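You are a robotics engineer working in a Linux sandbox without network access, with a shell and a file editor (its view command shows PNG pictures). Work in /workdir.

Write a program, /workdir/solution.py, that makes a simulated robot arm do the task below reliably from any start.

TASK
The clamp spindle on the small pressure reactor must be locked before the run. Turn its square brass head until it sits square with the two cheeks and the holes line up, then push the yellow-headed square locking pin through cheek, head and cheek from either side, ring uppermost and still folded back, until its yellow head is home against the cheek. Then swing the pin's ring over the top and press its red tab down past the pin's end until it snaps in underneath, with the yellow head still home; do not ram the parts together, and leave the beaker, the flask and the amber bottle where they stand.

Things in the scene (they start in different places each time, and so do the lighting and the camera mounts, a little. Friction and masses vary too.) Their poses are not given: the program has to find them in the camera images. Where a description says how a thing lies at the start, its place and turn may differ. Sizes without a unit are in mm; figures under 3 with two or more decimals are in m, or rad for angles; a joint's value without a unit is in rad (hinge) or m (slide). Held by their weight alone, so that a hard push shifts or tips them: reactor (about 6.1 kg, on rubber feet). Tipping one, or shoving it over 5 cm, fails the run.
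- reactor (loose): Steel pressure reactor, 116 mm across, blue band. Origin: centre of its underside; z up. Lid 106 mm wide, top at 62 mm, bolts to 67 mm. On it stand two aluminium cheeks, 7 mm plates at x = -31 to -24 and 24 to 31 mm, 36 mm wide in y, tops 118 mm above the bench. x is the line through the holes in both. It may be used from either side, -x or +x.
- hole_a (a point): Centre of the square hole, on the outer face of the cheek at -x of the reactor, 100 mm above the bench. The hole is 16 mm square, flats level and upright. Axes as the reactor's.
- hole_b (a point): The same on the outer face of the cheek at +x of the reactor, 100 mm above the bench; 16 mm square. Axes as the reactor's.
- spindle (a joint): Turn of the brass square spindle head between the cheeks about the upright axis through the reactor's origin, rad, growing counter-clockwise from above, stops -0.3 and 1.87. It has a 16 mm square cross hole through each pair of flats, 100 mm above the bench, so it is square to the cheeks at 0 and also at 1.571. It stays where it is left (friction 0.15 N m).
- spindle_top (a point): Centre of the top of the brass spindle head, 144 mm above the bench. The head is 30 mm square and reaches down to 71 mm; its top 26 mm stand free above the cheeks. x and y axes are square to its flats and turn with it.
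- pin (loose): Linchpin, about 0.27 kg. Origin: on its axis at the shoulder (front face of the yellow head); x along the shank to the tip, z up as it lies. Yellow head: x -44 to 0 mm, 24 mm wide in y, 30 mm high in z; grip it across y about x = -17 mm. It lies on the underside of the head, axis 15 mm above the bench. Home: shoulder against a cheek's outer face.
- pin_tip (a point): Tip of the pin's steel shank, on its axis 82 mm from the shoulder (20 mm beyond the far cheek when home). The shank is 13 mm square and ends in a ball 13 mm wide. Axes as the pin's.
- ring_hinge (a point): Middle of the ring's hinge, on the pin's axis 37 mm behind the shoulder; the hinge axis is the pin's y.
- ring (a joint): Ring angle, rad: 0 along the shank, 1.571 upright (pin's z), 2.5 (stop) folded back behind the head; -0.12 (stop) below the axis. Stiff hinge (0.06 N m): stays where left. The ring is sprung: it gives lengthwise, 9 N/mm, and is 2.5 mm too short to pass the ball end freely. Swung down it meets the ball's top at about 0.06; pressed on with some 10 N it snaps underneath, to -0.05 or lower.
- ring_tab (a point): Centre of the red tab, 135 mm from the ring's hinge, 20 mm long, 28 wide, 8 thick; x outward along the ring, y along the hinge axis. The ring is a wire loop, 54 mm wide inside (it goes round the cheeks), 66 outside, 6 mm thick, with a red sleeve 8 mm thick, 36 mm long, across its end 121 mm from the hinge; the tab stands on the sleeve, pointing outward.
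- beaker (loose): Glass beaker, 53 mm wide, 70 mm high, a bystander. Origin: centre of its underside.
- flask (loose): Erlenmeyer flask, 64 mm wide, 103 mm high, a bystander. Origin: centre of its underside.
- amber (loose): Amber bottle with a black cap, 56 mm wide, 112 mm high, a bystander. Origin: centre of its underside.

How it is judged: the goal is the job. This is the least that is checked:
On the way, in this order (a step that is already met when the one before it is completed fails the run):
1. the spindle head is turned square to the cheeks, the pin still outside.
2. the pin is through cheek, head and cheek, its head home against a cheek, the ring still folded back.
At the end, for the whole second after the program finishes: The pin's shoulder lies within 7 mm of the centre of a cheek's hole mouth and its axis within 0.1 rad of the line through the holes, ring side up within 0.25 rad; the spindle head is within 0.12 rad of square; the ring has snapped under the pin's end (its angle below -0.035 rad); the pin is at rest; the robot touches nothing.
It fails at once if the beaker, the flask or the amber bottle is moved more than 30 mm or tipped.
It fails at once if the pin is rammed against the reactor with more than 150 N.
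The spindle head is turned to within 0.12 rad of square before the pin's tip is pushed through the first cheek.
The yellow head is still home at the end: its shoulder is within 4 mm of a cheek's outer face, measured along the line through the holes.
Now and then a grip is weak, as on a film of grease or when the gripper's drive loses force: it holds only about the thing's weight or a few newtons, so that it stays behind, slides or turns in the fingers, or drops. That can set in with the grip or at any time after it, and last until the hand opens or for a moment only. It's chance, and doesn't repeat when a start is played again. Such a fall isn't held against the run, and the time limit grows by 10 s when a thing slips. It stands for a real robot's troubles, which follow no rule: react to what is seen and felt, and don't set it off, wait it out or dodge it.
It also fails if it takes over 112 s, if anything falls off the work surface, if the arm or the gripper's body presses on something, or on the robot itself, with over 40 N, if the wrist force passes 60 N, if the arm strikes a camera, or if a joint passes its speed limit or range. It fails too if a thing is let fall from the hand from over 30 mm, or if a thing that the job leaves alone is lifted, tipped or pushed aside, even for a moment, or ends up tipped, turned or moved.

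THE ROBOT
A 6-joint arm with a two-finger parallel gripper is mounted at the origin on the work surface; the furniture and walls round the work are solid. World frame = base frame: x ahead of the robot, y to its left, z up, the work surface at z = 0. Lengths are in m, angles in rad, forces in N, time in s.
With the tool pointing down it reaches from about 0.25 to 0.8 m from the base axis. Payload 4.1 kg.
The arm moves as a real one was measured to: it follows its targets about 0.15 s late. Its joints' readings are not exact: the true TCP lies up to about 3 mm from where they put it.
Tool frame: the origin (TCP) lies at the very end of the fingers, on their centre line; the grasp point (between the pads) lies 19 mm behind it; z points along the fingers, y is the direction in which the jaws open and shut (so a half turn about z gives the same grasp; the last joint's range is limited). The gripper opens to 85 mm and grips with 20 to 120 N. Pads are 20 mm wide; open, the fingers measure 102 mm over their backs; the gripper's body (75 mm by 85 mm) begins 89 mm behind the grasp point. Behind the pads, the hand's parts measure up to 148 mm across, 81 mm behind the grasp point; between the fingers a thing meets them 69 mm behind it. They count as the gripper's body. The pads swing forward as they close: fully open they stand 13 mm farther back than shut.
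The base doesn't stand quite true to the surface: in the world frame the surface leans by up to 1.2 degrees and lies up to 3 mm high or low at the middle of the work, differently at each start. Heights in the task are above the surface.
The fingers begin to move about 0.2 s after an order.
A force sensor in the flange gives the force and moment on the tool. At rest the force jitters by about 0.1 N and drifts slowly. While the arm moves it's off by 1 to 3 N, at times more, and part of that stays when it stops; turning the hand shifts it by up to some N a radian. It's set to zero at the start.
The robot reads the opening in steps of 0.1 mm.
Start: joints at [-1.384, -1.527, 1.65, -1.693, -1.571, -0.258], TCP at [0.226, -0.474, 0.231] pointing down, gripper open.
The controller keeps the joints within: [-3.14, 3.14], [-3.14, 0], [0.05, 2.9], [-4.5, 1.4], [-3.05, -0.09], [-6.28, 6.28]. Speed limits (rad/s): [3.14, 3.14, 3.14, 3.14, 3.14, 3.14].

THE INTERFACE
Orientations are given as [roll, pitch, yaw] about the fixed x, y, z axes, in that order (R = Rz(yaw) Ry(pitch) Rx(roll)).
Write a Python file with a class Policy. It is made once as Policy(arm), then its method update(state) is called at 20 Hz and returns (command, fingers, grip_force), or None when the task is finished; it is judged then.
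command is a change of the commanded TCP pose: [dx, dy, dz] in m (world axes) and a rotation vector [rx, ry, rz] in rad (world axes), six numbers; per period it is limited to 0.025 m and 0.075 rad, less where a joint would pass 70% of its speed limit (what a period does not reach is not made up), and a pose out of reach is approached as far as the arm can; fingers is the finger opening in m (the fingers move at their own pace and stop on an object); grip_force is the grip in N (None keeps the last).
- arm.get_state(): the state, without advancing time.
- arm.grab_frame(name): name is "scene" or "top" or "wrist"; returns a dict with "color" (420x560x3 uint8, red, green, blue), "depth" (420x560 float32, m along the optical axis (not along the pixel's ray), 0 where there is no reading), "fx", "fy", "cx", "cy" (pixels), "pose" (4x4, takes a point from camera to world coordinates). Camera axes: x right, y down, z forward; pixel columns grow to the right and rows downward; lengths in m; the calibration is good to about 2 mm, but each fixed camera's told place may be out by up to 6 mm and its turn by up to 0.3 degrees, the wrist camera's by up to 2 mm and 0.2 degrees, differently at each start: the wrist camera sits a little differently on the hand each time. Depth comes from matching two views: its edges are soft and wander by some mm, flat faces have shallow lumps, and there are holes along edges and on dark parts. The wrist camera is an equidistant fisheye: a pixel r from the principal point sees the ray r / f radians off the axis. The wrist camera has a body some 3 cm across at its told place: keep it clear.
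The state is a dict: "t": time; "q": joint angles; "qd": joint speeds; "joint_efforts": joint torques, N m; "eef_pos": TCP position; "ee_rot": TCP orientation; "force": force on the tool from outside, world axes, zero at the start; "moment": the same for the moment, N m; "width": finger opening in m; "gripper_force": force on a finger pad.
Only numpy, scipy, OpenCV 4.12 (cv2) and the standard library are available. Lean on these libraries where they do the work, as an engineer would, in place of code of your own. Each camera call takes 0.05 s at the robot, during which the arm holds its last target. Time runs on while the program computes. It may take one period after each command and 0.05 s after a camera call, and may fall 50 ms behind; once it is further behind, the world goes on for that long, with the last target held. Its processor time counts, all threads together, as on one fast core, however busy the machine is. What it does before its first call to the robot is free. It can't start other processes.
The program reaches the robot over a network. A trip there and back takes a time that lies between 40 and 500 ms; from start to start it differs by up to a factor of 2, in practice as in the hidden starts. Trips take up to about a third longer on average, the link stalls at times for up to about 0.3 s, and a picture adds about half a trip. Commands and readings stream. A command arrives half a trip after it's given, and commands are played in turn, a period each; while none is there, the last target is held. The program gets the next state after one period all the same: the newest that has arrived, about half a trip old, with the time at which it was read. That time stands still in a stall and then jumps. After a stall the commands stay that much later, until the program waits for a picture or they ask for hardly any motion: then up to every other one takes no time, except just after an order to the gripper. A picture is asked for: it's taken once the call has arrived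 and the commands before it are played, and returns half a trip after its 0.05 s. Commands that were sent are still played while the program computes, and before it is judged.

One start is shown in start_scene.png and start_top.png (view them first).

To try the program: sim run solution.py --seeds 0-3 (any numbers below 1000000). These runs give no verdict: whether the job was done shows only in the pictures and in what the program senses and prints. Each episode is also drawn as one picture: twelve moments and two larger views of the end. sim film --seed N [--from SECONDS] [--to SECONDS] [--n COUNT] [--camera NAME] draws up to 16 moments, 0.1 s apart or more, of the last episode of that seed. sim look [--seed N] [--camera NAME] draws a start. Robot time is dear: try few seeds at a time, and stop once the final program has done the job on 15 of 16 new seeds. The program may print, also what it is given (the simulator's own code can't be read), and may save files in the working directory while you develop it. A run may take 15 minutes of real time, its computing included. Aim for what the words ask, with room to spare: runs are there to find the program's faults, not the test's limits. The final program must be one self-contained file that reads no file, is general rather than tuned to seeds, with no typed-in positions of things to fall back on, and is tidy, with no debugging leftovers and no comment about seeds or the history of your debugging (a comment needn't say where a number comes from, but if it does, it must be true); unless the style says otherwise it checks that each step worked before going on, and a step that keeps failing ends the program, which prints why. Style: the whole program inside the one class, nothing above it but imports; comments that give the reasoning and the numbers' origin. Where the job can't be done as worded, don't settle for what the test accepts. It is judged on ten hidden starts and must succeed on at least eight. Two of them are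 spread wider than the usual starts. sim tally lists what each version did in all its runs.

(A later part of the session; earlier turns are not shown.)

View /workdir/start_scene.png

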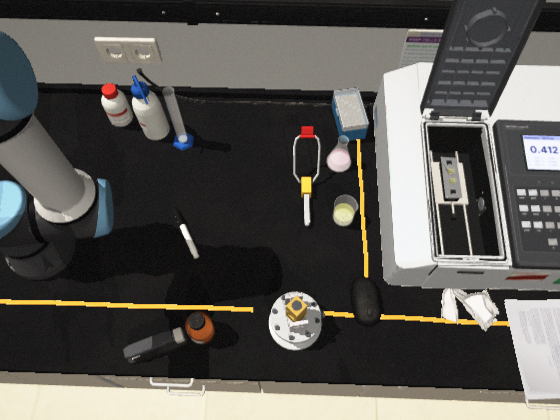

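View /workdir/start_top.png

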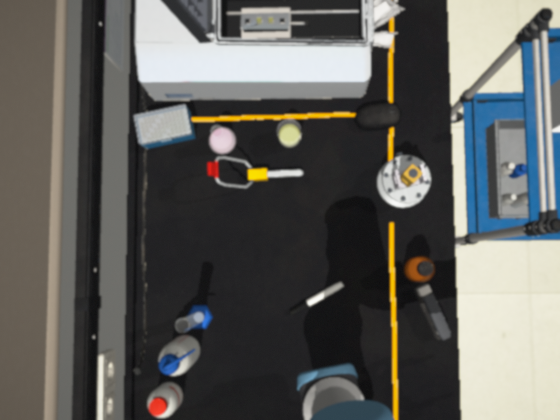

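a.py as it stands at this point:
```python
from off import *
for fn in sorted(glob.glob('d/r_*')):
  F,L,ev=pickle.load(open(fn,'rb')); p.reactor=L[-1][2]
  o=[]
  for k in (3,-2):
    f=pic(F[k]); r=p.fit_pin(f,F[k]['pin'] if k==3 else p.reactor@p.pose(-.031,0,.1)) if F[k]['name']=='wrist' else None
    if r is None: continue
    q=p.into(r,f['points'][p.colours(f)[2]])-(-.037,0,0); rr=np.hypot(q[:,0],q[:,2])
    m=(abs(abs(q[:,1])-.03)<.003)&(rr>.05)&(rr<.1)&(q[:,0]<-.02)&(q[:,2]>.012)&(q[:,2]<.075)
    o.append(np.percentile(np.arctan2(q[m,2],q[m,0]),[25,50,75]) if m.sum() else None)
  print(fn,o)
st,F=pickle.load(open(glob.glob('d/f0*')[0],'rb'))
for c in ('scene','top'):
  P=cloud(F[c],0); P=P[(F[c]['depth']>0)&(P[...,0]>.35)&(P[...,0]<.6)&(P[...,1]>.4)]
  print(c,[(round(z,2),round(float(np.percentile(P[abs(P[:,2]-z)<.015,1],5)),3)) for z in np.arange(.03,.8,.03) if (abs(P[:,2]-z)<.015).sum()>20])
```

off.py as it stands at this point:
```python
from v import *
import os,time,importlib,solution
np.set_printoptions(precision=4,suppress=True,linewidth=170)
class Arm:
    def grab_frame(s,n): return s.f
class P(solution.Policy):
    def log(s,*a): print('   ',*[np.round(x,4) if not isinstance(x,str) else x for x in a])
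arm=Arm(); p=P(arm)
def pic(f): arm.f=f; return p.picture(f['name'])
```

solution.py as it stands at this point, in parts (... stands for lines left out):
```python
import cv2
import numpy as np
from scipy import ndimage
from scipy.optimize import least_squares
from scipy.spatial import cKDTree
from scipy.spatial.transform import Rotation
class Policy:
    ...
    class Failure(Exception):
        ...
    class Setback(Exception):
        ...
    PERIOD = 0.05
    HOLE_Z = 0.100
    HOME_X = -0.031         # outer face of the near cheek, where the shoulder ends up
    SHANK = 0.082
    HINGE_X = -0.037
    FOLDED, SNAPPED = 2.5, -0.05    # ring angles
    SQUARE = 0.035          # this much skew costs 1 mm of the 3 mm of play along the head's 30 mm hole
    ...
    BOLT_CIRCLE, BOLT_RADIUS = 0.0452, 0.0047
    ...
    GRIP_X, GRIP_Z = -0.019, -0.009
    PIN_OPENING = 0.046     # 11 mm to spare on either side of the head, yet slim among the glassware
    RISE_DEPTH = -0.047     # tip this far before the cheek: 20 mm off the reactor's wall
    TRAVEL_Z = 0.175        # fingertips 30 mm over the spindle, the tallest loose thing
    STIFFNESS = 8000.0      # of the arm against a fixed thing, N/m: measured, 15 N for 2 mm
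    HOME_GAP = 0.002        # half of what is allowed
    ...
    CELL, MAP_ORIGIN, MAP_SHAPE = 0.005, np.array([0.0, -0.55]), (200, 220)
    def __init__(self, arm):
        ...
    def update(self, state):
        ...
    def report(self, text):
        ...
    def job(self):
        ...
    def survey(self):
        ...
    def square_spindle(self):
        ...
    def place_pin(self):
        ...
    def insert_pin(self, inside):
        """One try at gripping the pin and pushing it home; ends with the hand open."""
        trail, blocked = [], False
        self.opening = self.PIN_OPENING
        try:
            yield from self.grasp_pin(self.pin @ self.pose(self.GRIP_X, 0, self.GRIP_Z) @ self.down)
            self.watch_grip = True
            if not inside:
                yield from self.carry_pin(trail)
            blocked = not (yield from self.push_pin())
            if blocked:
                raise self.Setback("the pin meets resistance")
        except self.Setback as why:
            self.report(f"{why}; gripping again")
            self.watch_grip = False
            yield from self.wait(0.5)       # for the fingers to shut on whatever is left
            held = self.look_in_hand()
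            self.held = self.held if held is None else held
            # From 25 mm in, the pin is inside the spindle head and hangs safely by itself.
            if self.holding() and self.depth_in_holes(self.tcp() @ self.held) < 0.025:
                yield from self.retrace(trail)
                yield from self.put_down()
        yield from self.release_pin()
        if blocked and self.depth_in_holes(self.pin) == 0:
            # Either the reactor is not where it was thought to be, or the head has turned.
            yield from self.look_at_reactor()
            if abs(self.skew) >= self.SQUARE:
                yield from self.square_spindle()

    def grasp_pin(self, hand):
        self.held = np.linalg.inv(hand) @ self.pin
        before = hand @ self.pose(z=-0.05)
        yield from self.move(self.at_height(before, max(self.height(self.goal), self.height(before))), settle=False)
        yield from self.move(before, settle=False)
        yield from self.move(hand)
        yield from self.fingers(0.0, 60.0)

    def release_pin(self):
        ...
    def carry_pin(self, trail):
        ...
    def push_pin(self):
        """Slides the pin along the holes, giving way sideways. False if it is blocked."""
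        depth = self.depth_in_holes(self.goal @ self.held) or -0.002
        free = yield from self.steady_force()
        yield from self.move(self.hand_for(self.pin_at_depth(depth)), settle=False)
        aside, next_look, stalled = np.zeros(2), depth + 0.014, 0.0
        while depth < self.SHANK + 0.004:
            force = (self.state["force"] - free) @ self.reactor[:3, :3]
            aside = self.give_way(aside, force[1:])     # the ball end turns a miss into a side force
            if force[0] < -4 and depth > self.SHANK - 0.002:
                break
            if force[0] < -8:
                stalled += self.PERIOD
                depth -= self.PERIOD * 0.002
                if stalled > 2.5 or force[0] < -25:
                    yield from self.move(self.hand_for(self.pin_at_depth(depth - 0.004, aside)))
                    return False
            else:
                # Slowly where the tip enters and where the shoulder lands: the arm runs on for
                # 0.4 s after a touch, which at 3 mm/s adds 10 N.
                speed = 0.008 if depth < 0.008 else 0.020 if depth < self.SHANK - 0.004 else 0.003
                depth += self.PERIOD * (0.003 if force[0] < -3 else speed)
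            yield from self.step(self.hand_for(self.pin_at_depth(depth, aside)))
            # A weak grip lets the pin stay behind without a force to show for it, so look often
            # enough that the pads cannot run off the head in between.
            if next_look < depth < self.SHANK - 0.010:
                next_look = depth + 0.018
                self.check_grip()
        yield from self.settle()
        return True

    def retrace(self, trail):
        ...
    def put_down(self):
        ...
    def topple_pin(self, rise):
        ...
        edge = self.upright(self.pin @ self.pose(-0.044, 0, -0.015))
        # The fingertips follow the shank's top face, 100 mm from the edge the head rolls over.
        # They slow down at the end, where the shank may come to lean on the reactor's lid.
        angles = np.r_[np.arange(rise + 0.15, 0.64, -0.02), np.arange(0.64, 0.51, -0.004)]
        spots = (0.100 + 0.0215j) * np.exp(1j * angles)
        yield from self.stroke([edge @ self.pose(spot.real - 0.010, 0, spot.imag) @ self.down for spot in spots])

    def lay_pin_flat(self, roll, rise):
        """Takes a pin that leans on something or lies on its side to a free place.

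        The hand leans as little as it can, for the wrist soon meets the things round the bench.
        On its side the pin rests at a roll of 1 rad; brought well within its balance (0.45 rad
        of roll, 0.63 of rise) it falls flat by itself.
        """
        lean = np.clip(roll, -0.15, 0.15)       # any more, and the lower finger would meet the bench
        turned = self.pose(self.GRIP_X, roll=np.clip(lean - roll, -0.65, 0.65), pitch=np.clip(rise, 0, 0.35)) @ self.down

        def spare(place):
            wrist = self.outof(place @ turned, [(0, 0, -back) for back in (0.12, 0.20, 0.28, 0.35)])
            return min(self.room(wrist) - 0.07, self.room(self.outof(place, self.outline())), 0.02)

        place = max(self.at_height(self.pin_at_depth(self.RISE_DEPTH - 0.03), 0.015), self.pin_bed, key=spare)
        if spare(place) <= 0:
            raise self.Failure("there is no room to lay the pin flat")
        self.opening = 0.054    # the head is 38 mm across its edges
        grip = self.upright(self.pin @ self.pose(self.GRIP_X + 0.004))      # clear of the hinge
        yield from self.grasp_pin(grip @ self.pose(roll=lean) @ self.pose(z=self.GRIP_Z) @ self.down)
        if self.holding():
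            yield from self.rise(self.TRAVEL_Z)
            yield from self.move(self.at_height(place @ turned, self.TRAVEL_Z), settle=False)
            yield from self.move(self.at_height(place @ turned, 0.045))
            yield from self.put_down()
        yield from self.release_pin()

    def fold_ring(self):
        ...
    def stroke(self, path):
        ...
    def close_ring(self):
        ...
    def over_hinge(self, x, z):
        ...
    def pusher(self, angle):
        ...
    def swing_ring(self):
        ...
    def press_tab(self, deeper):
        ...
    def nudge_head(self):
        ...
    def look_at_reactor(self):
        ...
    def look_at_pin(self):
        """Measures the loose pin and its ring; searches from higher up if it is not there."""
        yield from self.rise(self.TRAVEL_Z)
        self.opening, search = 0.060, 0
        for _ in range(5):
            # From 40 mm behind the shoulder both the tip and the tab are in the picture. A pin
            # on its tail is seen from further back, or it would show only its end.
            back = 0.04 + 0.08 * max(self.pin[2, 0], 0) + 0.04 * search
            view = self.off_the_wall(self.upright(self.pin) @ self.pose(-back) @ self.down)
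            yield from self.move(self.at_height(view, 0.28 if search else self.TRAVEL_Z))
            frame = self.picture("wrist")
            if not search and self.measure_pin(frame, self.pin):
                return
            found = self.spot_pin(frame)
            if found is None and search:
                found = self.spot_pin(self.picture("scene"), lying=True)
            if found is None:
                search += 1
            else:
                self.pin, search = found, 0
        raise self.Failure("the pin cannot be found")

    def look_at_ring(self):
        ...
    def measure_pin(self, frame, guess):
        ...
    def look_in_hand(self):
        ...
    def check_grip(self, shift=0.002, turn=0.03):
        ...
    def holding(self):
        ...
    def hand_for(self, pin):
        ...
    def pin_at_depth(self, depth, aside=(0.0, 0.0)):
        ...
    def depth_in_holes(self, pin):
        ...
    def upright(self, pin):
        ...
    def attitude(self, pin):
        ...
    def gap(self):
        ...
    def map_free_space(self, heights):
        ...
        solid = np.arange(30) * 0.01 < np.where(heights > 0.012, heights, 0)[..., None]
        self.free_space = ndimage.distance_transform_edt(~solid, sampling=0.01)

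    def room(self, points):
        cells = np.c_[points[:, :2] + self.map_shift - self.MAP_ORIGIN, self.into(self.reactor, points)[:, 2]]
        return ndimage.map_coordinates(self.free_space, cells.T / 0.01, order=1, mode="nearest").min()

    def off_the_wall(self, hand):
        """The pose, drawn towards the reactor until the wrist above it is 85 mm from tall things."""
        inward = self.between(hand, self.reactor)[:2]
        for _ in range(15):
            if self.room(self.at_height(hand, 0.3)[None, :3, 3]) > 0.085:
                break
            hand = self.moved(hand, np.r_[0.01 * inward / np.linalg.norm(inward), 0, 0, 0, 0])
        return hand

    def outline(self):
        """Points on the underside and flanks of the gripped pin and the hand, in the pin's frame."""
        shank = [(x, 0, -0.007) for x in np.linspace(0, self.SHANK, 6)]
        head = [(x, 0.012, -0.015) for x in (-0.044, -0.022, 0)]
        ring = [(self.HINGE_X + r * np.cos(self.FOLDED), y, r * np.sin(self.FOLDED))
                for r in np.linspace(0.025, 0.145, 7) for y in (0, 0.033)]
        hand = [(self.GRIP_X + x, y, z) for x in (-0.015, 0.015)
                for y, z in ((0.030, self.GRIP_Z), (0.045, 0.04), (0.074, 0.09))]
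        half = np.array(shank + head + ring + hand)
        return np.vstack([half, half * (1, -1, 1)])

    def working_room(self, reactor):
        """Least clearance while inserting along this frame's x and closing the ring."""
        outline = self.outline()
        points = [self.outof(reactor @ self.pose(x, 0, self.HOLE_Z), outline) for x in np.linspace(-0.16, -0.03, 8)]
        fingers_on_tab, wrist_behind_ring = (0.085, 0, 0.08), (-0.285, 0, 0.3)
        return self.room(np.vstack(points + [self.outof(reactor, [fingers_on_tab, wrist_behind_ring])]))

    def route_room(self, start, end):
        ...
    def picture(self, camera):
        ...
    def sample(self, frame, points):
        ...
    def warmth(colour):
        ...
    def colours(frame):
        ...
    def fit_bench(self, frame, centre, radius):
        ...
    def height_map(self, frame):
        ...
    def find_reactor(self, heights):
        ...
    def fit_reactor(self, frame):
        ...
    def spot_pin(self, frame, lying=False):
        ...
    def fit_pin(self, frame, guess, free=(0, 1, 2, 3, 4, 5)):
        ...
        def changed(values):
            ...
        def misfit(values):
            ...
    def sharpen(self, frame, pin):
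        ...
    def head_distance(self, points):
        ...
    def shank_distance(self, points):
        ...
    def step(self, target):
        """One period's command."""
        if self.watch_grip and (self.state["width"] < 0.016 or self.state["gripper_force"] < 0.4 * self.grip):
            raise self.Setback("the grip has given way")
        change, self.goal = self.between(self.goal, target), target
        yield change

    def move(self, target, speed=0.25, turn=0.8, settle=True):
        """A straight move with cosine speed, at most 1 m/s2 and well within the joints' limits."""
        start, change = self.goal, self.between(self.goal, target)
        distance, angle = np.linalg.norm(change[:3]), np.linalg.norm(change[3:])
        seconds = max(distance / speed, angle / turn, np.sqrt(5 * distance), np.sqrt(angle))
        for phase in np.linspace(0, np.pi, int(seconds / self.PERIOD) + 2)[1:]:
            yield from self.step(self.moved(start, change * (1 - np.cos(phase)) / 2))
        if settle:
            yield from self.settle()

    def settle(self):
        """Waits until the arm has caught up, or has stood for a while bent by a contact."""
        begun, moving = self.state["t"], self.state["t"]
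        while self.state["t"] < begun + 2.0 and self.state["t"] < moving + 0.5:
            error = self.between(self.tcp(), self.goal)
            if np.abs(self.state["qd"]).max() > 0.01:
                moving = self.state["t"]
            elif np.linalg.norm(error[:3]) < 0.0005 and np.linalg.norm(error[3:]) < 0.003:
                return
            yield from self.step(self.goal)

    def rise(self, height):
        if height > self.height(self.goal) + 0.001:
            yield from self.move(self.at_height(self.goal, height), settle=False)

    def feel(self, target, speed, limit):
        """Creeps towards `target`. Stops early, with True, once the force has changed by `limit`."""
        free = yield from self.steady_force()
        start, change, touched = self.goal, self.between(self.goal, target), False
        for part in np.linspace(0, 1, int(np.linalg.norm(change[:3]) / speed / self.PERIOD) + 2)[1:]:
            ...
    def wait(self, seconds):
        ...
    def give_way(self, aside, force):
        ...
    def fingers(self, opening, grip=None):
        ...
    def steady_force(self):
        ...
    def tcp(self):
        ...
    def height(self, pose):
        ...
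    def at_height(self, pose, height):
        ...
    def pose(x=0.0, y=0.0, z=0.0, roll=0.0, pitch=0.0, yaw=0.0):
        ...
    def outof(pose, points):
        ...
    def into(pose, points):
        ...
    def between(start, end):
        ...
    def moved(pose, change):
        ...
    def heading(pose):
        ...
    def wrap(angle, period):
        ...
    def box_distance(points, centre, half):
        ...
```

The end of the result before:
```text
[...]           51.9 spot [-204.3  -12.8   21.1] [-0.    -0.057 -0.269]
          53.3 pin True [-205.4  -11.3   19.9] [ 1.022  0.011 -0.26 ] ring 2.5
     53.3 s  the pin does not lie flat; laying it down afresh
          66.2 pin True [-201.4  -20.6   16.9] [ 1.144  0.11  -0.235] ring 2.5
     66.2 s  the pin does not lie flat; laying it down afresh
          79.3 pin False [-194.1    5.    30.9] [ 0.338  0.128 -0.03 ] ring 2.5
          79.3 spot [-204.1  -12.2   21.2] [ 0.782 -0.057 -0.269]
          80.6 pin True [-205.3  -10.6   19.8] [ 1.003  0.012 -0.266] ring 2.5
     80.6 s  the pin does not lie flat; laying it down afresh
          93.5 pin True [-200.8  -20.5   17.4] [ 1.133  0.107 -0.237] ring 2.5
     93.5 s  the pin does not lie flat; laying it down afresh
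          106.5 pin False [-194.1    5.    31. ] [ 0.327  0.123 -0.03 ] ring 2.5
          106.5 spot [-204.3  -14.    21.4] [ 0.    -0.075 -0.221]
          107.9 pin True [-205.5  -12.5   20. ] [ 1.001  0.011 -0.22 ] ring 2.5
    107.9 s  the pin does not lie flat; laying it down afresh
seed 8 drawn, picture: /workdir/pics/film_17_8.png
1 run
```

```bash
cd /workdir; python3 - <<'E'
s=open('solution.py').read()
def rep(a,b):
    global s
    assert s.count(a)==1,(s.count(a),a); s=s.replace(a,b)
def span(a,b,new):
    global s
    i=s.index(a); j=s.index(b,i); s=s[:i]+new+s[j:]
span("    def lay_pin_flat","        if self.holding():\n            yield from self.rise(self.TRAVEL_Z)",'''    def lay_pin_flat(self, roll, rise):
        """Takes a pin that leans on something or lies on its side to a free place.

        The hand leans as little as it can, for the wrist soon meets the things round the bench.
        On its side the pin rests at a roll of 1 rad; brought well within its balance (0.45 rad
        of roll, 0.63 of rise) it falls flat by itself. The roll is mostly taken at the grip:
        from a hand that leans sideways the pin would tumble off the lower finger.
        """
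        lean = np.clip(roll, -0.65, 0.65)
        grip = self.upright(self.pin @ self.pose(self.GRIP_X + 0.004)) @ self.pose(roll=lean)   # clear of the hinge
        # The lower fingertip, 30 mm from the TCP, stays 3 mm off the bench.
        reach = max(self.GRIP_Z, (0.003 + 0.030 * abs(np.sin(lean)) - self.height(grip)) / np.cos(lean))
        hand = grip @ self.pose(z=reach) @ self.down
        turned = self.pose(self.GRIP_X, roll=np.clip(lean - roll, -0.2, 0.2), pitch=np.clip(rise, 0, 0.35)) @ self.down

        def spare(place):
            return min(self.wrist_room(place @ turned), self.room(self.outof(place, self.outline())), 0.02)

        place = max(self.at_height(self.pin_at_depth(self.RISE_DEPTH - 0.03), 0.015), self.pin_bed, key=spare)
        if min(spare(place), self.wrist_room(hand)) <= 0:
            raise self.Failure("there is no room to lay the pin flat")
        yield from self.grasp_pin(hand)
''')
rep('''        self.opening = self.PIN_OPENING
        try:
''','''        try:
''')
rep('''        self.held = np.linalg.inv(hand) @ self.pin
        before''','''        self.opening, self.held = self.PIN_OPENING, np.linalg.inv(hand) @ self.pin
        before''')
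span("    def off_the_wall","    def outline",'''    def wrist_room(self, hand):
        """Clearance of the hand's body and the wrist, taken as a column 70 mm in radius."""
        return self.room(self.outof(hand, [(0, 0, -back) for back in (0.12, 0.20, 0.28, 0.35)])) - 0.07

    def off_the_wall(self, hand):
        """The pose, drawn towards the reactor until the wrist has 15 mm of room."""
        inward = self.between(hand, self.reactor)[:2]
        for _ in range(15):
            if self.wrist_room(hand) > 0.015:
                break
            hand = self.moved(hand, np.r_[0.01 * inward / np.linalg.norm(inward), 0, 0, 0, 0])
        return hand

''')
rep('''            view = self.off_the_wall(self.upright(self.pin) @ self.pose(-back) @ self.down)
            yield from self.move(self.at_height(view, 0.28 if search else self.TRAVEL_Z))
''','''            view = self.upright(self.pin) @ self.pose(-back) @ self.down
            yield from self.move(self.off_the_wall(self.at_height(view, 0.28 if search else self.TRAVEL_Z)))
''')
rep('''        fingers_on_tab, wrist_behind_ring = (0.085, 0, 0.08), (-0.285, 0, 0.3)
        return self.room(np.vstack(points + [self.outof(reactor, [fingers_on_tab, wrist_behind_ring])]))''','''        fingers_on_tab = self.outof(reactor, [(0.085, 0, 0.08)])
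        hand_behind_ring = reactor @ self.pose(-0.22, 0, 0.15) @ self.down
        return min(self.room(np.vstack(points + [fingers_on_tab])), self.wrist_room(hand_behind_ring))''')
open('solution.py','w').write(s)
d=open('fb.py').read(); d=d[d.index('B2=Policy'):].replace("        s.pin_bed=s.bed0\n","        s.pin_bed=s.bed0; s.k=getattr(s,'k',0)+1\n        if s.k>2: raise s.Failure('test over')\n")
open('fb.py','w').write(s+open('wrap.txt').read()+d)
E
sim run fb.py --seeds 8
```

```text
seed 8: ran (101.04 s, 0.05 s of it while the program computed)
  peaks (forces smoothed over 0.04 s; joint_speed as a share of its limit): {'wrist_N': 22.35, 'joint_speed': 0.55}
  printed:
          0.0 spot [-102.3  314.5   19.4] [ 0.     0.    -1.883]
    /workdir/d/r_220233099.pkl
          3.7 reactor [563.902 -67.06    1.536] -1.362 -0.474
      3.7 s  room to work: 123 mm on the pin's side, 65 mm on the other
          11.6 reactor [563.51  -66.119   1.379] -1.362 0.012
     11.6 s  spindle +0.012 rad from square
          13.7 pin True [-329.4  -33.9   15.6] [ 0.009  0.004 -0.477] ring 2.305
          25.7 pin True [-166.5    3.2   18.9] [1.146 0.109 0.003] ring 2.5
     25.7 s  the pin does not lie flat; laying it down afresh
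          39.6 pin True [-198.     4.4   15.2] [-0.019  0.     0.094] ring 2.359
          47.0 pin True [-196.2    4.8   15.1] [-0.02  -0.001  0.104] ring 1.748
     47.0 s  the ring stands up; folding it back
          54.2 pin True [-196.6    4.8   15.1] [-0.001  0.002  0.095] ring 2.45
          58.3 inhand [ 0.1 -1.8 -0.2 -0.   1.4 -0. ]
          71.8 pin True [-31.5  -0.6  98.6] [-0.011 -0.05   0.005] ring 2.5
     71.8 s  pin home, gap 0.5 mm
          90.6 pin True [-37.   -0.5  98.2] [ 0.019 -0.047 -0.001] ring -0.094
     90.6 s  ring at -0.094 rad, gap 6.0 mm
          99.3 pin True [-31.7  -1.1  98.4] [-0.026 -0.048  0.005] ring -0.096
     99.3 s  ring at -0.096 rad, gap 0.7 mm
     99.3 s  done: the pin is home and its ring has snapped under
seed 8 drawn, picture: /workdir/pics/film_18_8.png
1 run
```

```bash
cd /workdir; python3 - <<'E'
s=open('solution.py').read()
def rep(a,b):
    global s
    assert s.count(a)==1,(s.count(a),a); s=s.replace(a,b)
def span(a,b,new):
    global s
    i=s.index(a); j=s.index(b,i); s=s[:i]+new+s[j:]
span("    def move(self","    def settle(self",'''    def move(self, target, speed=0.25, turn=0.8, settle=True):
        """A straight move with cosine speed: at most 1 m/s2, and 0.02 m and 0.063 rad a period."""
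        start, change = self.goal, self.between(self.goal, target)
        distance, angle = np.linalg.norm(change[:3]), np.linalg.norm(change[3:])
        seconds = max(np.hypot(distance / speed, angle / turn), np.sqrt(5 * distance), np.sqrt(angle))
        for phase in np.linspace(0, np.pi, int(seconds / self.PERIOD) + 2)[1:]:
            yield from self.step(self.moved(start, change * (1 - np.cos(phase)) / 2))
        if settle and not (yield from self.settle()):
            # What the controller cut off at a joint's speed limit is not made up, so send it again.
            self.goal = self.tcp()
            yield from self.move(target, speed / 2, turn / 2, settle=False)
            yield from self.settle()

''')
span("    def settle(self","    def rise(self",'''    def settle(self):
        """Waits until the arm has caught up. False if it comes to rest over 1.5 mm or 0.01 rad off."""
        begun = moving = self.state["t"]
        while True:
            error = self.between(self.tcp(), self.goal)
            off, turned = np.linalg.norm(error[:3]), np.linalg.norm(error[3:])
            if np.abs(self.state["qd"]).max() > 0.01:
                moving = self.state["t"]
            elif off < 0.0005 and turned < 0.003:
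                return True
            if self.state["t"] > min(begun + 2.0, moving + 0.6):
                return off < 0.0015 and turned < 0.01
            yield from self.step(self.goal)

''')
rep('''                    yield from self.move(self.hand_for(self.pin_at_depth(depth - 0.004, aside)))
''','''                    yield from self.move(self.hand_for(self.pin_at_depth(depth - 0.004, aside)), settle=False)
''')
open('solution.py','w').write(s)
E
cat > a.py <<'E'
from off import *
for fn in sorted(glob.glob('d/r_*')):
  F,L,ev=pickle.load(open(fn,'rb')); o=[]
  for k in (0,1,3):
    f=pic(F[k]); h=cv2.cvtColor(f['color'],cv2.COLOR_RGB2HSV)
    if k==1: continue
    g=F[3]['pin']; q=p.into(g,f['points']); m=(np.hypot(q[...,0]+.022,q[...,1])<.009)&f['valid']
    o.append(np.percentile(h[m],[10,50],axis=0).astype(int).tolist())
    if k==0:
      H=p.height_map(f); c=p.find_reactor(H); p.reactor=p.fit_bench(f,c,.35); y,r,_=p.colours(f); o.append((int((y&(np.hypot(q[...,0]+.022,q[...,1])<.04)).sum()),int((r&(np.hypot(q[...,0]+.13,q[...,1])<.06)).sum())))
  print(fn,o)
E
python3 a.py; cat solution.py
```

```text
d/r_218123872.pkl [[[29, 255, 255], [29, 255, 255]], (266, 188), [[24, 12, 38], [68, 36, 43]]]
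d/r_218465361.pkl [[[28, 255, 254], [28, 255, 255]], (241, 138), [[22, 6, 40], [132, 21, 44]]]
d/r_218465417.pkl [[[28, 255, 253], [29, 255, 254]], (265, 176), [[17, 8, 31], [65, 26, 36]]]
d/r_218465515.pkl [[[30, 255, 251], [30, 255, 252]], (249, 149), [[30, 5, 54], [105, 14, 59]]]
d/r_218465650.pkl [[[25, 255, 251], [26, 255, 252]], (251, 154), [[30, 6, 42], [96, 17, 46]]]
d/r_218640620.pkl [[[30, 255, 250], [30, 255, 253]], (238, 163), [[17, 7, 34], [110, 21, 38]]]
d/r_218701228.pkl [[[30, 255, 247], [30, 255, 251]], (236, 92), [[23, 8, 31], [110, 28, 35]]]
d/r_219270047.pkl [[[30, 255, 247], [30, 255, 251]], (236, 92), [[30, 9, 32], [105, 29, 37]]]
d/r_219402159.pkl [[[29, 255, 251], [29, 255, 252]], (261, 156), [[20, 9, 28], [80, 28, 33]]]
d/r_220233099.pkl [[[30, 255, 251], [30, 255, 253]], (242, 144), [[29, 12, 41], [30, 245, 247]]]
import cv2
import numpy as np
from scipy import ndimage
from scipy.optimize import least_squares
from scipy.spatial import cKDTree
from scipy.spatial.transform import Rotation


class Policy:
    """Squares the reactor's spindle, pushes the linchpin home and snaps its ring shut.

    The job is one generator that yields a command per period. The top camera finds things
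    roughly and maps the obstacles; all fine measuring is done with the wrist camera. The holes
    and the pin in the hand are both seen through it at the same hand orientation, so the
    error in its told place cancels.

    Poses are 4x4 matrices, lengths are in m. The reactor's frame is kept with x along the
    direction of insertion and z square to the (leaning) bench. Sizes of the parts are from the
    task's description unless a comment says otherwise.
    """

    class Failure(Exception):
        """A step cannot be done; the program ends."""

    class Setback(Exception):
        """The pin slipped or met something; it has to be gripped afresh."""

    PERIOD = 0.05
    HOLE_Z = 0.100
    HOME_X = -0.031         # outer face of the near cheek, where the shoulder ends up
    SHANK = 0.082
    HINGE_X = -0.037
    FOLDED, SNAPPED = 2.5, -0.05    # ring angles
    SQUARE = 0.035          # this much skew costs 1 mm of the 3 mm of play along the head's 30 mm hole
    # Eight lid bolts, the first half a pitch off the line of the holes: measured in wrist pictures.
    BOLT_CIRCLE, BOLT_RADIUS = 0.0452, 0.0047
    # Grip a little behind the advised -17 mm: the wrist moment puts the balance point near
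    # -22 mm, and the 20 mm pads still clear the hinge. The fingertips stay 6 mm off the bench.
    GRIP_X, GRIP_Z = -0.019, -0.009
    PIN_OPENING = 0.046     # 11 mm to spare on either side of the head, yet slim among the glassware
    RISE_DEPTH = -0.047     # tip this far before the cheek: 20 mm off the reactor's wall
    TRAVEL_Z = 0.175        # fingertips 30 mm over the spindle, the tallest loose thing
    STIFFNESS = 8000.0      # of the arm against a fixed thing, N/m: measured, 15 N for 2 mm
    HOME_GAP = 0.002        # half of what is allowed
    # Obstacle map: 5 mm cells over the arm's reach.
    CELL, MAP_ORIGIN, MAP_SHAPE = 0.005, np.array([0.0, -0.55]), (200, 220)

    def __init__(self, arm):
        self.arm = arm
        self.state = None
        self.goal = None            # the commanded TCP pose
        self.opening, self.grip = 0.085, 40.0
        self.down = self.pose(roll=np.pi)
        self.camera_mount = None    # the wrist camera in the tool frame
        self.reactor = None
        self.skew = None            # the spindle head's turn from square
        self.pin = None             # where the pin was last seen
        self.ring = self.FOLDED     # and its ring's angle
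        self.pin_bed = None         # where the pin lay at first: a place known to have room for it
        self.held = None            # the pin in the tool frame
        self.watch_grip = False
        self.free_space = None
        self.map_shift = np.zeros(2)
        self.steps = self.job()

    def update(self, state):
        self.state = state
        if self.goal is None:
            self.goal = self.tcp()
        try:
            return next(self.steps), self.opening, self.grip
        except StopIteration:
            self.report("done: the pin is home and its ring has snapped under")
        except self.Failure as why:
            self.report(f"stopped: {why}")
        return None

    def report(self, text):
        print(f"{self.state['t']:5.1f} s  {text}")

    # ---------------------------------------------------------------- the job

    def job(self):
        yield from self.survey()
        yield from self.square_spindle()
        yield from self.place_pin()
        yield from self.close_ring()

    def survey(self):
        """Finds the reactor, the pin and the free space, and chooses the side to work from."""
        self.opening = 0.055    # clears the spindle head even across its corners (42 mm)
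        self.camera_mount = np.linalg.inv(self.tcp()) @ self.arm.grab_frame("wrist")["pose"]
        for camera in ("top", "scene", "top", "scene"):
            frame = self.picture(camera)
            heights = self.height_map(frame)
            centre = self.find_reactor(heights)
            if centre is not None:
                self.reactor = self.fit_bench(frame, centre, 0.35)
                self.pin = self.spot_pin(frame, lying=True)
                if self.pin is not None:
                    break
        else:
            raise self.Failure("the fixed cameras do not show both the reactor and the pin")
        self.map_free_space(heights)
        self.reactor = self.reactor @ self.pose(yaw=self.heading(self.pin))
        yield from self.look_at_reactor()
        # The reactor, seen by both cameras, takes the fixed one's placing error out of the map.
        self.map_shift = centre - self.reactor[:2, 3]

        # The side the pin already points to needs the least turning; leave it only for more room.
        other = self.reactor @ self.pose(yaw=np.pi)
        room, other_room = self.working_room(self.reactor), self.working_room(other)
        if room < 0.015 and other_room > room:
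            self.reactor = other
        self.report(f"room to work: {room * 1e3:.0f} mm on the pin's side, {other_room * 1e3:.0f} mm on the other")

    def square_spindle(self):
        """Turns the head to the nearest square position, which always lies between its stops."""
        for _ in range(4):
            # The fingertips stay 6 mm above the cheeks, which leaves 20 mm of the head to hold.
            hand = self.pose(z=0.124) @ self.down
            skewed = self.reactor @ self.pose(yaw=self.skew)
            self.opening = 0.055
            yield from self.move(skewed @ self.pose(z=0.04) @ hand, settle=False)
            yield from self.move(skewed @ hand)
            free = yield from self.steady_force()
            yield from self.fingers(0.0, 30.0)
            # Off centre by the camera's 2 mm, the jaws would lean on the reactor: give way
            # during a second's rest and all through the turn, made at 0.4 rad/s.
            aside = np.zeros(2)
            for yaw in np.r_[[self.skew] * 20, np.linspace(self.skew, 0, int(abs(self.skew) / 0.02) + 2)]:
                aside = self.give_way(aside, ((self.state["force"] - free) @ self.reactor[:3, :3])[:2])
                yield from self.step(self.reactor @ self.pose(*aside, yaw=yaw) @ hand)
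            yield from self.settle()
            yield from self.fingers(0.050)
            yield from self.look_at_reactor()
            self.report(f"spindle {self.skew:+.3f} rad from square")
            if abs(self.skew) < self.SQUARE:
                return
        raise self.Failure("the spindle head does not stay square to the cheeks")

    def place_pin(self):
        """Brings the pin home from wherever it is; after every try it is let go and seen anew."""
        yield from self.look_at_pin()
        self.pin_bed = self.upright(self.pin)
        for _ in range(8):
            inside = self.depth_in_holes(self.pin) > 0.010
            roll, rise = self.attitude(self.pin)
            if self.pin[2, 2] < -0.3:
                raise self.Failure("the pin has fallen on its back")
            if rise > 0.85:
                self.report("the pin stands on its tail; tipping it forward")
                yield from self.topple_pin(rise)
            elif not inside and (abs(roll) > 0.3 or abs(rise) > 0.15):
                self.report("the pin does not lie flat; laying it down afresh")
                yield from self.lay_pin_flat(roll, rise)
            elif self.ring < 2.0:       # from 1.8 rad the hand's body would touch it
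                self.report("the ring stands up; folding it back")
                yield from self.fold_ring()
            else:
                yield from self.insert_pin(inside)
            yield from self.look_at_pin()
            if self.depth_in_holes(self.pin) > 0 and self.gap() < self.HOME_GAP:
                self.report(f"pin home, gap {self.gap() * 1e3:.1f} mm")
                return
        raise self.Failure("the pin does not go home")

    def insert_pin(self, inside):
        """One try at gripping the pin and pushing it home; ends with the hand open."""
        trail, blocked = [], False
        try:
            yield from self.grasp_pin(self.pin @ self.pose(self.GRIP_X, 0, self.GRIP_Z) @ self.down)
            self.watch_grip = True
            if not inside:
                yield from self.carry_pin(trail)
            blocked = not (yield from self.push_pin())
            if blocked:
                raise self.Setback("the pin meets resistance")
        except self.Setback as why:
            self.report(f"{why}; gripping again")
            self.watch_grip = False
            yield from self.wait(0.5)       # for the fingers to shut on whatever is left
            held = self.look_in_hand()
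            self.held = self.held if held is None else held
            # From 25 mm in, the pin is inside the spindle head and hangs safely by itself.
            if self.holding() and self.depth_in_holes(self.tcp() @ self.held) < 0.025:
                yield from self.retrace(trail)
                yield from self.put_down()
        yield from self.release_pin()
        if blocked and self.depth_in_holes(self.pin) == 0:
            # Either the reactor is not where it was thought to be, or the head has turned.
            yield from self.look_at_reactor()
            if abs(self.skew) >= self.SQUARE:
                yield from self.square_spindle()

    def grasp_pin(self, hand):
        self.opening, self.held = self.PIN_OPENING, np.linalg.inv(hand) @ self.pin
        before = hand @ self.pose(z=-0.05)
        yield from self.move(self.at_height(before, max(self.height(self.goal), self.height(before))), settle=False)
        yield from self.move(before, settle=False)
        yield from self.move(hand)
        yield from self.fingers(0.0, 60.0)

    def release_pin(self):
        self.watch_grip = False
        self.pin = self.tcp() @ self.held
        yield from self.fingers(max(self.PIN_OPENING, self.state["width"] + 0.015))

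    def carry_pin(self, trail):
        """Takes the pin into line with the holes, noting the hand's waypoints in `trail`."""
        lifted = self.upright(self.pin)
        lifted = self.at_height(lifted, self.height(self.pin) + 0.025)
        yield from self.move(self.hand_for(lifted))
        trail.append(self.goal)
        # The first look also takes in the camera's own 2 mm and the jaws centring the head.
        self.held = self.check_grip(0.006, 0.08)

        # Carry as low as the obstacles allow (15 mm of room is enough), so that a pin that
        # slips out lands softly and upright. It rises only once it is in line with the holes.
        lined_up = self.pin_at_depth(self.RISE_DEPTH)
        routes = [(self.at_height(lifted, height), self.at_height(lined_up, height))
                  for height in self.height(lifted) + np.arange(0, 0.19, 0.03)]
        for pin in (*max(routes, key=lambda route: min(self.route_room(*route), 0.015)), lined_up):
            yield from self.move(self.hand_for(pin), settle=False)
            trail.append(self.goal)
        yield from self.settle()
        self.held = self.check_grip()

    def push_pin(self):
        """Slides the pin along the holes, giving way sideways. False if it is blocked."""
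        depth = self.depth_in_holes(self.goal @ self.held) or -0.002
        free = yield from self.steady_force()
        yield from self.move(self.hand_for(self.pin_at_depth(depth)), settle=False)
        aside, next_look, stalled = np.zeros(2), depth + 0.014, 0.0
        while depth < self.SHANK + 0.004:
            force = (self.state["force"] - free) @ self.reactor[:3, :3]
            aside = self.give_way(aside, force[1:])     # the ball end turns a miss into a side force
            if force[0] < -4 and depth > self.SHANK - 0.002:
                break
            if force[0] < -8:
                stalled += self.PERIOD
                depth -= self.PERIOD * 0.002
                if stalled > 2.5 or force[0] < -25:
                    yield from self.move(self.hand_for(self.pin_at_depth(depth - 0.004, aside)), settle=False)
                    return False
            else:
                # Slowly where the tip enters and where the shoulder lands: the arm runs on for
                # 0.4 s after a touch, which at 3 mm/s adds 10 N.
                speed = 0.008 if depth < 0.008 else 0.020 if depth < self.SHANK - 0.004 else 0.003
                depth += self.PERIOD * (0.003 if force[0] < -3 else speed)
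            yield from self.step(self.hand_for(self.pin_at_depth(depth, aside)))
            # A weak grip lets the pin stay behind without a force to show for it, so look often
            # enough that the pads cannot run off the head in between.
            if next_look < depth < self.SHANK - 0.010:
                next_look = depth + 0.018
                self.check_grip()
        yield from self.settle()
        return True

    def retrace(self, trail):
        """Goes back the way the pin came until there is only bench below it."""
        if not trail and self.depth_in_holes(self.goal @ self.held) > 0:
            trail = [self.hand_for(self.pin_at_depth(self.RISE_DEPTH))]
        for back in reversed(trail):
            if min(self.height(back), self.height(self.goal)) < 0.045:
                break
            yield from self.move(back, settle=False)
        yield from self.settle()

    def put_down(self):
        """Lowers the head to 2 mm above the bench, or until the pin is felt to rest."""
        # With the lightest grip a pin that has turned in the fingers turns back on the bench.
        self.grip = 20.0
        corners = [(x, y, z) for x in (-0.044, 0) for y in (-0.012, 0.012) for z in (-0.015, 0.015)]
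        head = self.outof(self.goal @ self.held, corners)
        open_tips = self.outof(self.goal, [(x, y, 0) for x in (-0.01, 0.01) for y in (-0.034, 0.034)])
< truncated lines 287-677 >
...h)).astype(np.float32)
            score = score + cv2.filter2D(level, -1, ring / ring.sum()) / 3
        if score.max() < 0.75:
            return None
        return self.MAP_ORIGIN + np.array(np.unravel_index(np.argmax(score), score.shape)) * self.CELL

    def fit_reactor(self, frame):
        """The reactor's pose and the head's turn from square, or None. Plane places are complex."""
        # Centre and flats of the head: first and fourth moments of the brass square, 144 mm up.
        base = self.fit_bench(frame, self.reactor[:2, 3], 0.25)
        points = self.into(base, frame["points"][frame["valid"]])
        tall = points[(np.abs(points[:, 2] - 0.144) < 0.008) & (np.hypot(points[:, 0], points[:, 1]) < 0.05)]
        if len(tall) < 100:
            return None
        base = base @ self.pose(*np.median(tall[:, :2], axis=0))
        pitch = 0.00025
        x, y = np.mgrid[-0.026:0.026:pitch, -0.026:0.026:pitch]
        warmth = self.warmth(self.sample(frame, self.outof(base, np.dstack([x, y, np.full_like(x, 0.144)]))))
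        labels, count = ndimage.label(ndimage.binary_fill_holes(warmth > np.percentile(warmth, (40, 92)).mean()))
        if count == 0:
            return None
        spots = (x + 1j * y)[labels == 1 + np.argmax(np.bincount(labels.ravel())[1:])]
        middle, side = spots.mean(), np.sqrt(len(spots)) * pitch
        flats = np.angle(-np.sum((spots - middle) ** 4)) / 4
        base = base @ self.pose(middle.real, middle.imag)

        # The cheeks hardly differ from the lid in colour; depth gives their line and the height.
        x, y, z = self.into(base, frame["points"][frame["valid"]]).T
        radius = np.hypot(x, y)
        cheeks = (np.abs(z - 0.118) < 0.004) & (radius > 0.024) & (radius < 0.038)
        lid = (np.abs(z - 0.062) < 0.004) & (radius > 0.036) & (radius < 0.050)
        if not 0.027 < side < 0.038 or cheeks.sum() < 100 or lid.sum() < 100:
            return None
        base = base @ self.pose(z=(np.median(z[cheeks]) - 0.118 + np.median(z[lid]) - 0.062) / 2)
        line, heading = np.angle(np.sum((x[cheeks] + 1j * y[cheeks]) ** 2)) / 2, self.heading(self.reactor)
        yaw = heading + self.wrap(line - heading, np.pi)

        # That line is good to 0.03 rad. The dark bolt heads sharpen it: take the turn at which
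        # the picture is darkest just inside their rims against just outside.
        yaws = yaw + np.arange(-0.2, 0.2, 0.002)
        bolts = self.BOLT_CIRCLE * np.exp(1j * (yaws[:, None] + (np.arange(8) + 0.5) * np.pi / 4))
        rim = np.exp(2j * np.pi * np.arange(24) / 24)
        shade = []
        for reach in (self.BOLT_RADIUS - 0.0007, self.BOLT_RADIUS + 0.0007):
            spots = (bolts[..., None] + reach * rim).reshape(len(yaws), -1)
            where = np.dstack([spots.real, spots.imag, np.full(spots.shape, 0.067)])
            shade.append(np.log(self.sample(frame, self.outof(base, where)).mean(axis=2) + 5))
        contrast = ndimage.gaussian_filter1d(np.clip(shade[1] - shade[0], -0.1, 0.6).mean(axis=1), 3)
        if contrast.max() > 0.1:
            yaw = yaws[np.argmax(contrast)]
        return base @ self.pose(yaw=yaw), self.wrap(flats - yaw, np.pi / 2)

    def spot_pin(self, frame, lying=False):
        """A rough pose of the pin anywhere in a picture, or None.

        It is a raised yellow patch (the bench's tape is flat) with a narrow steel bar running out
        from it, best of all with the red tab on another side. The fixed cameras' depth is too
        soft to tell more than the heading, so for them it is taken to be `lying` flat.
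        """
        points = self.into(self.reactor, frame["points"])
        radius, z = np.hypot(points[..., 0], points[..., 1]), points[..., 2]
        loose = (radius > np.where(z < 0.075, 0.062, 0.040)) & (z > 0.008) & (z < 0.14)
        yellow, red, grey = self.colours(frame)
        labels, _ = ndimage.label(yellow & loose & (z > 0.012))
        yaw, rise = np.meshgrid(np.arange(0, 2 * np.pi, 0.05), 0 if lying else np.arange(0, 1.7, 0.1))
        yaw, rise = yaw.ravel(), rise.ravel()
        axes = np.c_[np.cos(yaw) * np.cos(rise), np.sin(yaw) * np.cos(rise), np.sin(rise)]
        across = np.c_[-np.sin(yaw), np.cos(yaw), 0 * yaw][:, None]
        bars = axes[:, None] * np.linspace(0.034, 0.096, 8)[:, None]
        lenient = np.array([1, 1, 0.5])     # heights are the less certain
        best, best_score = None, 0.7
        for label in np.flatnonzero(np.bincount(labels.ravel())[1:] >= 40) + 1:
            patch = points[labels == label]
            middle = patch.mean(axis=0) - (0, 0, 0.008)     # what is seen is mostly its top
            steel, tab = points[grey & loose] - middle, points[red] - middle
            steel = steel[np.linalg.norm(steel, axis=1) < 0.12]
            tab = tab[np.abs(np.linalg.norm(tab, axis=1) - 0.135) < 0.035]
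            if not 0.008 < np.linalg.norm(patch.std(axis=0)) < 0.026 or len(steel) < 40:
                continue
            tree = cKDTree(steel * lenient)
            on, left, right = (
                np.isfinite(tree.query((bars + offset * across) * lenient, distance_upper_bound=0.006)[0]).mean(axis=1)
                for offset in (0, -0.02, 0.02))
            score, up = on - (left + right) / 2, np.array([0, 0, 1.0])
            if len(tab) > 10:
                score += 0.4 * (axes @ np.median(tab, axis=0) < 0.04)
                up = up if lying else np.median(tab, axis=0)
            if score.max() > best_score:
                best_score = score.max()
                axis = axes[(score == best_score) & (axes @ axes[np.argmax(score)] > 0.95)].mean(axis=0)
                pin = self.pose(*middle)
                pin[:3, :3] = Rotation.align_vectors([axis, up], [(1, 0, 0), (0, 0, 1)], [np.inf, 1])[0].as_matrix()
                best = self.reactor @ pin @ self.pose(0.022)
        return best

    def fit_pin(self, frame, guess, free=(0, 1, 2, 3, 4, 5)):
        """Fits head and shank to the yellow and steel points near `guess`; None if they disagree.

        `free` lists which of x, y, z, roll, pitch and yaw may change.
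        """
        yellow, _, grey = self.colours(frame)
        points, yellow = frame["points"][yellow | grey], yellow[yellow | grey]
        x, y, z = self.into(self.reactor, points).T
        scenery = ((z < 0.008) | ((np.hypot(x, y) < 0.061) & (z < 0.075))
                   | ((np.abs(x) < 0.0325) & (np.abs(y) < 0.022) & (z < 0.15)))
        near = ~scenery & (np.linalg.norm(points - self.outof(guess, (0.02, 0, 0)), axis=1) < 0.1)
        points, yellow = points[near], yellow[near]
        free, pin = list(free), guess

        def changed(values):
            change = np.zeros(6)
            change[free] = values
            return pin @ self.pose(*change)

        def misfit(values):
            trial = changed(values)
            return np.r_[self.head_distance(self.into(trial, head)), self.shank_distance(self.into(trial, shank))]

        for gate in (0.025, 0.008, 0.004):
            local = self.into(pin, points)
            head = points[yellow & (self.head_distance(local) < 1.5 * gate)]
            shank = points[~yellow & (local[:, 0] > 0.004) & (self.shank_distance(local) < gate)]
            if len(head) < 150 or len(shank) < 100:
                return None
            head, shank = head[::1 + len(head) // 500], shank[::1 + len(shank) // 500]
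            fit = least_squares(misfit, np.zeros(len(free)), loss="soft_l1", f_scale=gate / 8, ftol=1e-3,
                                x_scale=np.array([0.001, 0.001, 0.001, 0.05, 0.02, 0.02])[free], max_nfev=15)
            pin = changed(fit.x)
        # A true fit leaves about 0.5 mm, the depth's own noise.
        return self.sharpen(frame, pin) if np.median(np.abs(fit.fun)) < 0.0012 else None

    def sharpen(self, frame, pin):
        """Depth edges wander by 1 mm, so the head's back and sides are taken from its colour."""
        x, y = np.mgrid[-0.048:-0.004:0.00025, -0.016:0.0161:0.00025]
        top = self.sample(frame, self.outof(pin, np.dstack([x, y, np.full_like(x, 0.015)])))
        yellow = self.warmth(top) > 0.6
        rows, sides = yellow[:, np.abs(y[0]) < 0.008].mean(axis=1) > 0.5, yellow & (x > -0.040)
        back = x[np.argmax(rows), 0] + 0.044
        if abs(back) > 0.003 or not sides.any():
            return pin
        return pin @ self.pose(back, y[sides].mean())

    def head_distance(self, points):
        return self.box_distance(points, (-0.022, 0, 0), (0.022, 0.012, 0.015))

    def shank_distance(self, points):
        return np.minimum(self.box_distance(points, (0.0355, 0, 0), (0.040, 0.0065, 0.0065)),
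                          np.linalg.norm(points - (0.0755, 0, 0), axis=1) - 0.0065)

    # ---------------------------------------------------------------- moving

    def step(self, target):
        """One period's command."""
        if self.watch_grip and (self.state["width"] < 0.016 or self.state["gripper_force"] < 0.4 * self.grip):
            raise self.Setback("the grip has given way")
        change, self.goal = self.between(self.goal, target), target
        yield change

    def move(self, target, speed=0.25, turn=0.8, settle=True):
        """A straight move with cosine speed: at most 1 m/s2, and 0.02 m and 0.063 rad a period."""
        start, change = self.goal, self.between(self.goal, target)
        distance, angle = np.linalg.norm(change[:3]), np.linalg.norm(change[3:])
        seconds = max(np.hypot(distance / speed, angle / turn), np.sqrt(5 * distance), np.sqrt(angle))
        for phase in np.linspace(0, np.pi, int(seconds / self.PERIOD) + 2)[1:]:
            yield from self.step(self.moved(start, change * (1 - np.cos(phase)) / 2))
        if settle and not (yield from self.settle()):
            # What the controller cut off at a joint's speed limit is not made up, so send it again.
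            self.goal = self.tcp()
            yield from self.move(target, speed / 2, turn / 2, settle=False)
            yield from self.settle()

    def settle(self):
        """Waits until the arm has caught up. False if it comes to rest over 1.5 mm or 0.01 rad off."""
        begun = moving = self.state["t"]
        while True:
            error = self.between(self.tcp(), self.goal)
            off, turned = np.linalg.norm(error[:3]), np.linalg.norm(error[3:])
            if np.abs(self.state["qd"]).max() > 0.01:
                moving = self.state["t"]
            elif off < 0.0005 and turned < 0.003:
                return True
            if self.state["t"] > min(begun + 2.0, moving + 0.6):
                return off < 0.0015 and turned < 0.01
            yield from self.step(self.goal)

    def rise(self, height):
        if height > self.height(self.goal) + 0.001:
            yield from self.move(self.at_height(self.goal, height), settle=False)

    def feel(self, target, speed, limit):
        """Creeps towards `target`. Stops early, with True, once the force has changed by `limit`."""
        free = yield from self.steady_force()
        start, change, touched = self.goal, self.between(self.goal, target), False
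        for part in np.linspace(0, 1, int(np.linalg.norm(change[:3]) / speed / self.PERIOD) + 2)[1:]:
            touched = np.linalg.norm(self.state["force"] - free) > limit
            if touched:
                break
            yield from self.step(self.moved(start, change * part))
        yield from self.settle()
        return touched

    def wait(self, seconds):
        for _ in range(round(seconds / self.PERIOD)):
            yield from self.step(self.goal)

    def give_way(self, aside, force):
        """The sideways offset after one more period of yielding to `force`.

        The sensor's 2 N of wander are ignored. The time constant, 1 s, is well above the 0.4 s
        by which the arm's answer is late.
        """
        return np.clip(aside + self.PERIOD / self.STIFFNESS * (force - np.clip(force, -2, 2)), -0.005, 0.005)

    def fingers(self, opening, grip=None):
        """Orders an opening and waits until the fingers are there or have stopped on something."""
        self.opening, self.grip = opening, grip or self.grip
        begun, widths = self.state["t"], []
        while self.state["t"] < begun + 1.5:
            yield from self.step(self.goal)
            now, width = self.state["t"], self.state["width"]
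            widths.append((now, width))
            steady = np.ptp([earlier for t, earlier in widths if t > now - 0.16]) < 0.0003
            if abs(width - opening) < 0.002 or (opening == 0 and steady and self.state["gripper_force"] > 5):
                return

    def steady_force(self):
        """The force over 0.2 s. The sensor's offset follows the hand's turn, so each touch has its own zero."""
        readings = []
        for _ in range(4):
            yield from self.step(self.goal)
            readings.append(self.state["force"])
        return np.mean(readings, axis=0)

    def tcp(self):
        return self.pose(*self.state["eef_pos"], *self.state["ee_rot"])

    def height(self, pose):
        return self.into(self.reactor, pose[:3, 3])[2]

    def at_height(self, pose, height):
        """The pose shifted to `height` above the bench."""
        return self.moved(pose, np.r_[(height - self.height(pose)) * self.reactor[:3, 2], 0, 0, 0])

    # ---------------------------------------------------------------- geometry

    @staticmethod
    def pose(x=0.0, y=0.0, z=0.0, roll=0.0, pitch=0.0, yaw=0.0):
        pose = np.eye(4)
        pose[:3, :3] = Rotation.from_euler("xyz", [roll, pitch, yaw]).as_matrix()
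        pose[:3, 3] = x, y, z
        return pose

    @staticmethod
    def outof(pose, points):
        return np.asarray(points) @ pose[:3, :3].T + pose[:3, 3]

    @staticmethod
    def into(pose, points):
        return (np.asarray(points) - pose[:3, 3]) @ pose[:3, :3]

    @staticmethod
    def between(start, end):
        """The shift and rotation vector from one pose to another."""
        return np.r_[end[:3, 3] - start[:3, 3], Rotation.from_matrix(end[:3, :3] @ start[:3, :3].T).as_rotvec()]

    @staticmethod
    def moved(pose, change):
        result = np.eye(4)
        result[:3, :3] = Rotation.from_rotvec(change[3:]).as_matrix() @ pose[:3, :3]
        result[:3, 3] = pose[:3, 3] + change[:3]
        return result

    @staticmethod
    def heading(pose):
        """The way x points in plan; y still tells it when x stands on end."""
        return np.arctan2(pose[1, 0] - pose[0, 1], pose[0, 0] + pose[1, 1])

    @staticmethod
    def wrap(angle, period):
        return (angle + period / 2) % period - period / 2

    @staticmethod
    def box_distance(points, centre, half):
        """Signed distance from the surface of a box."""
        excess = np.abs(points - centre) - half
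        return np.linalg.norm(np.maximum(excess, 0), axis=1) + np.minimum(excess.max(axis=1), 0)
```

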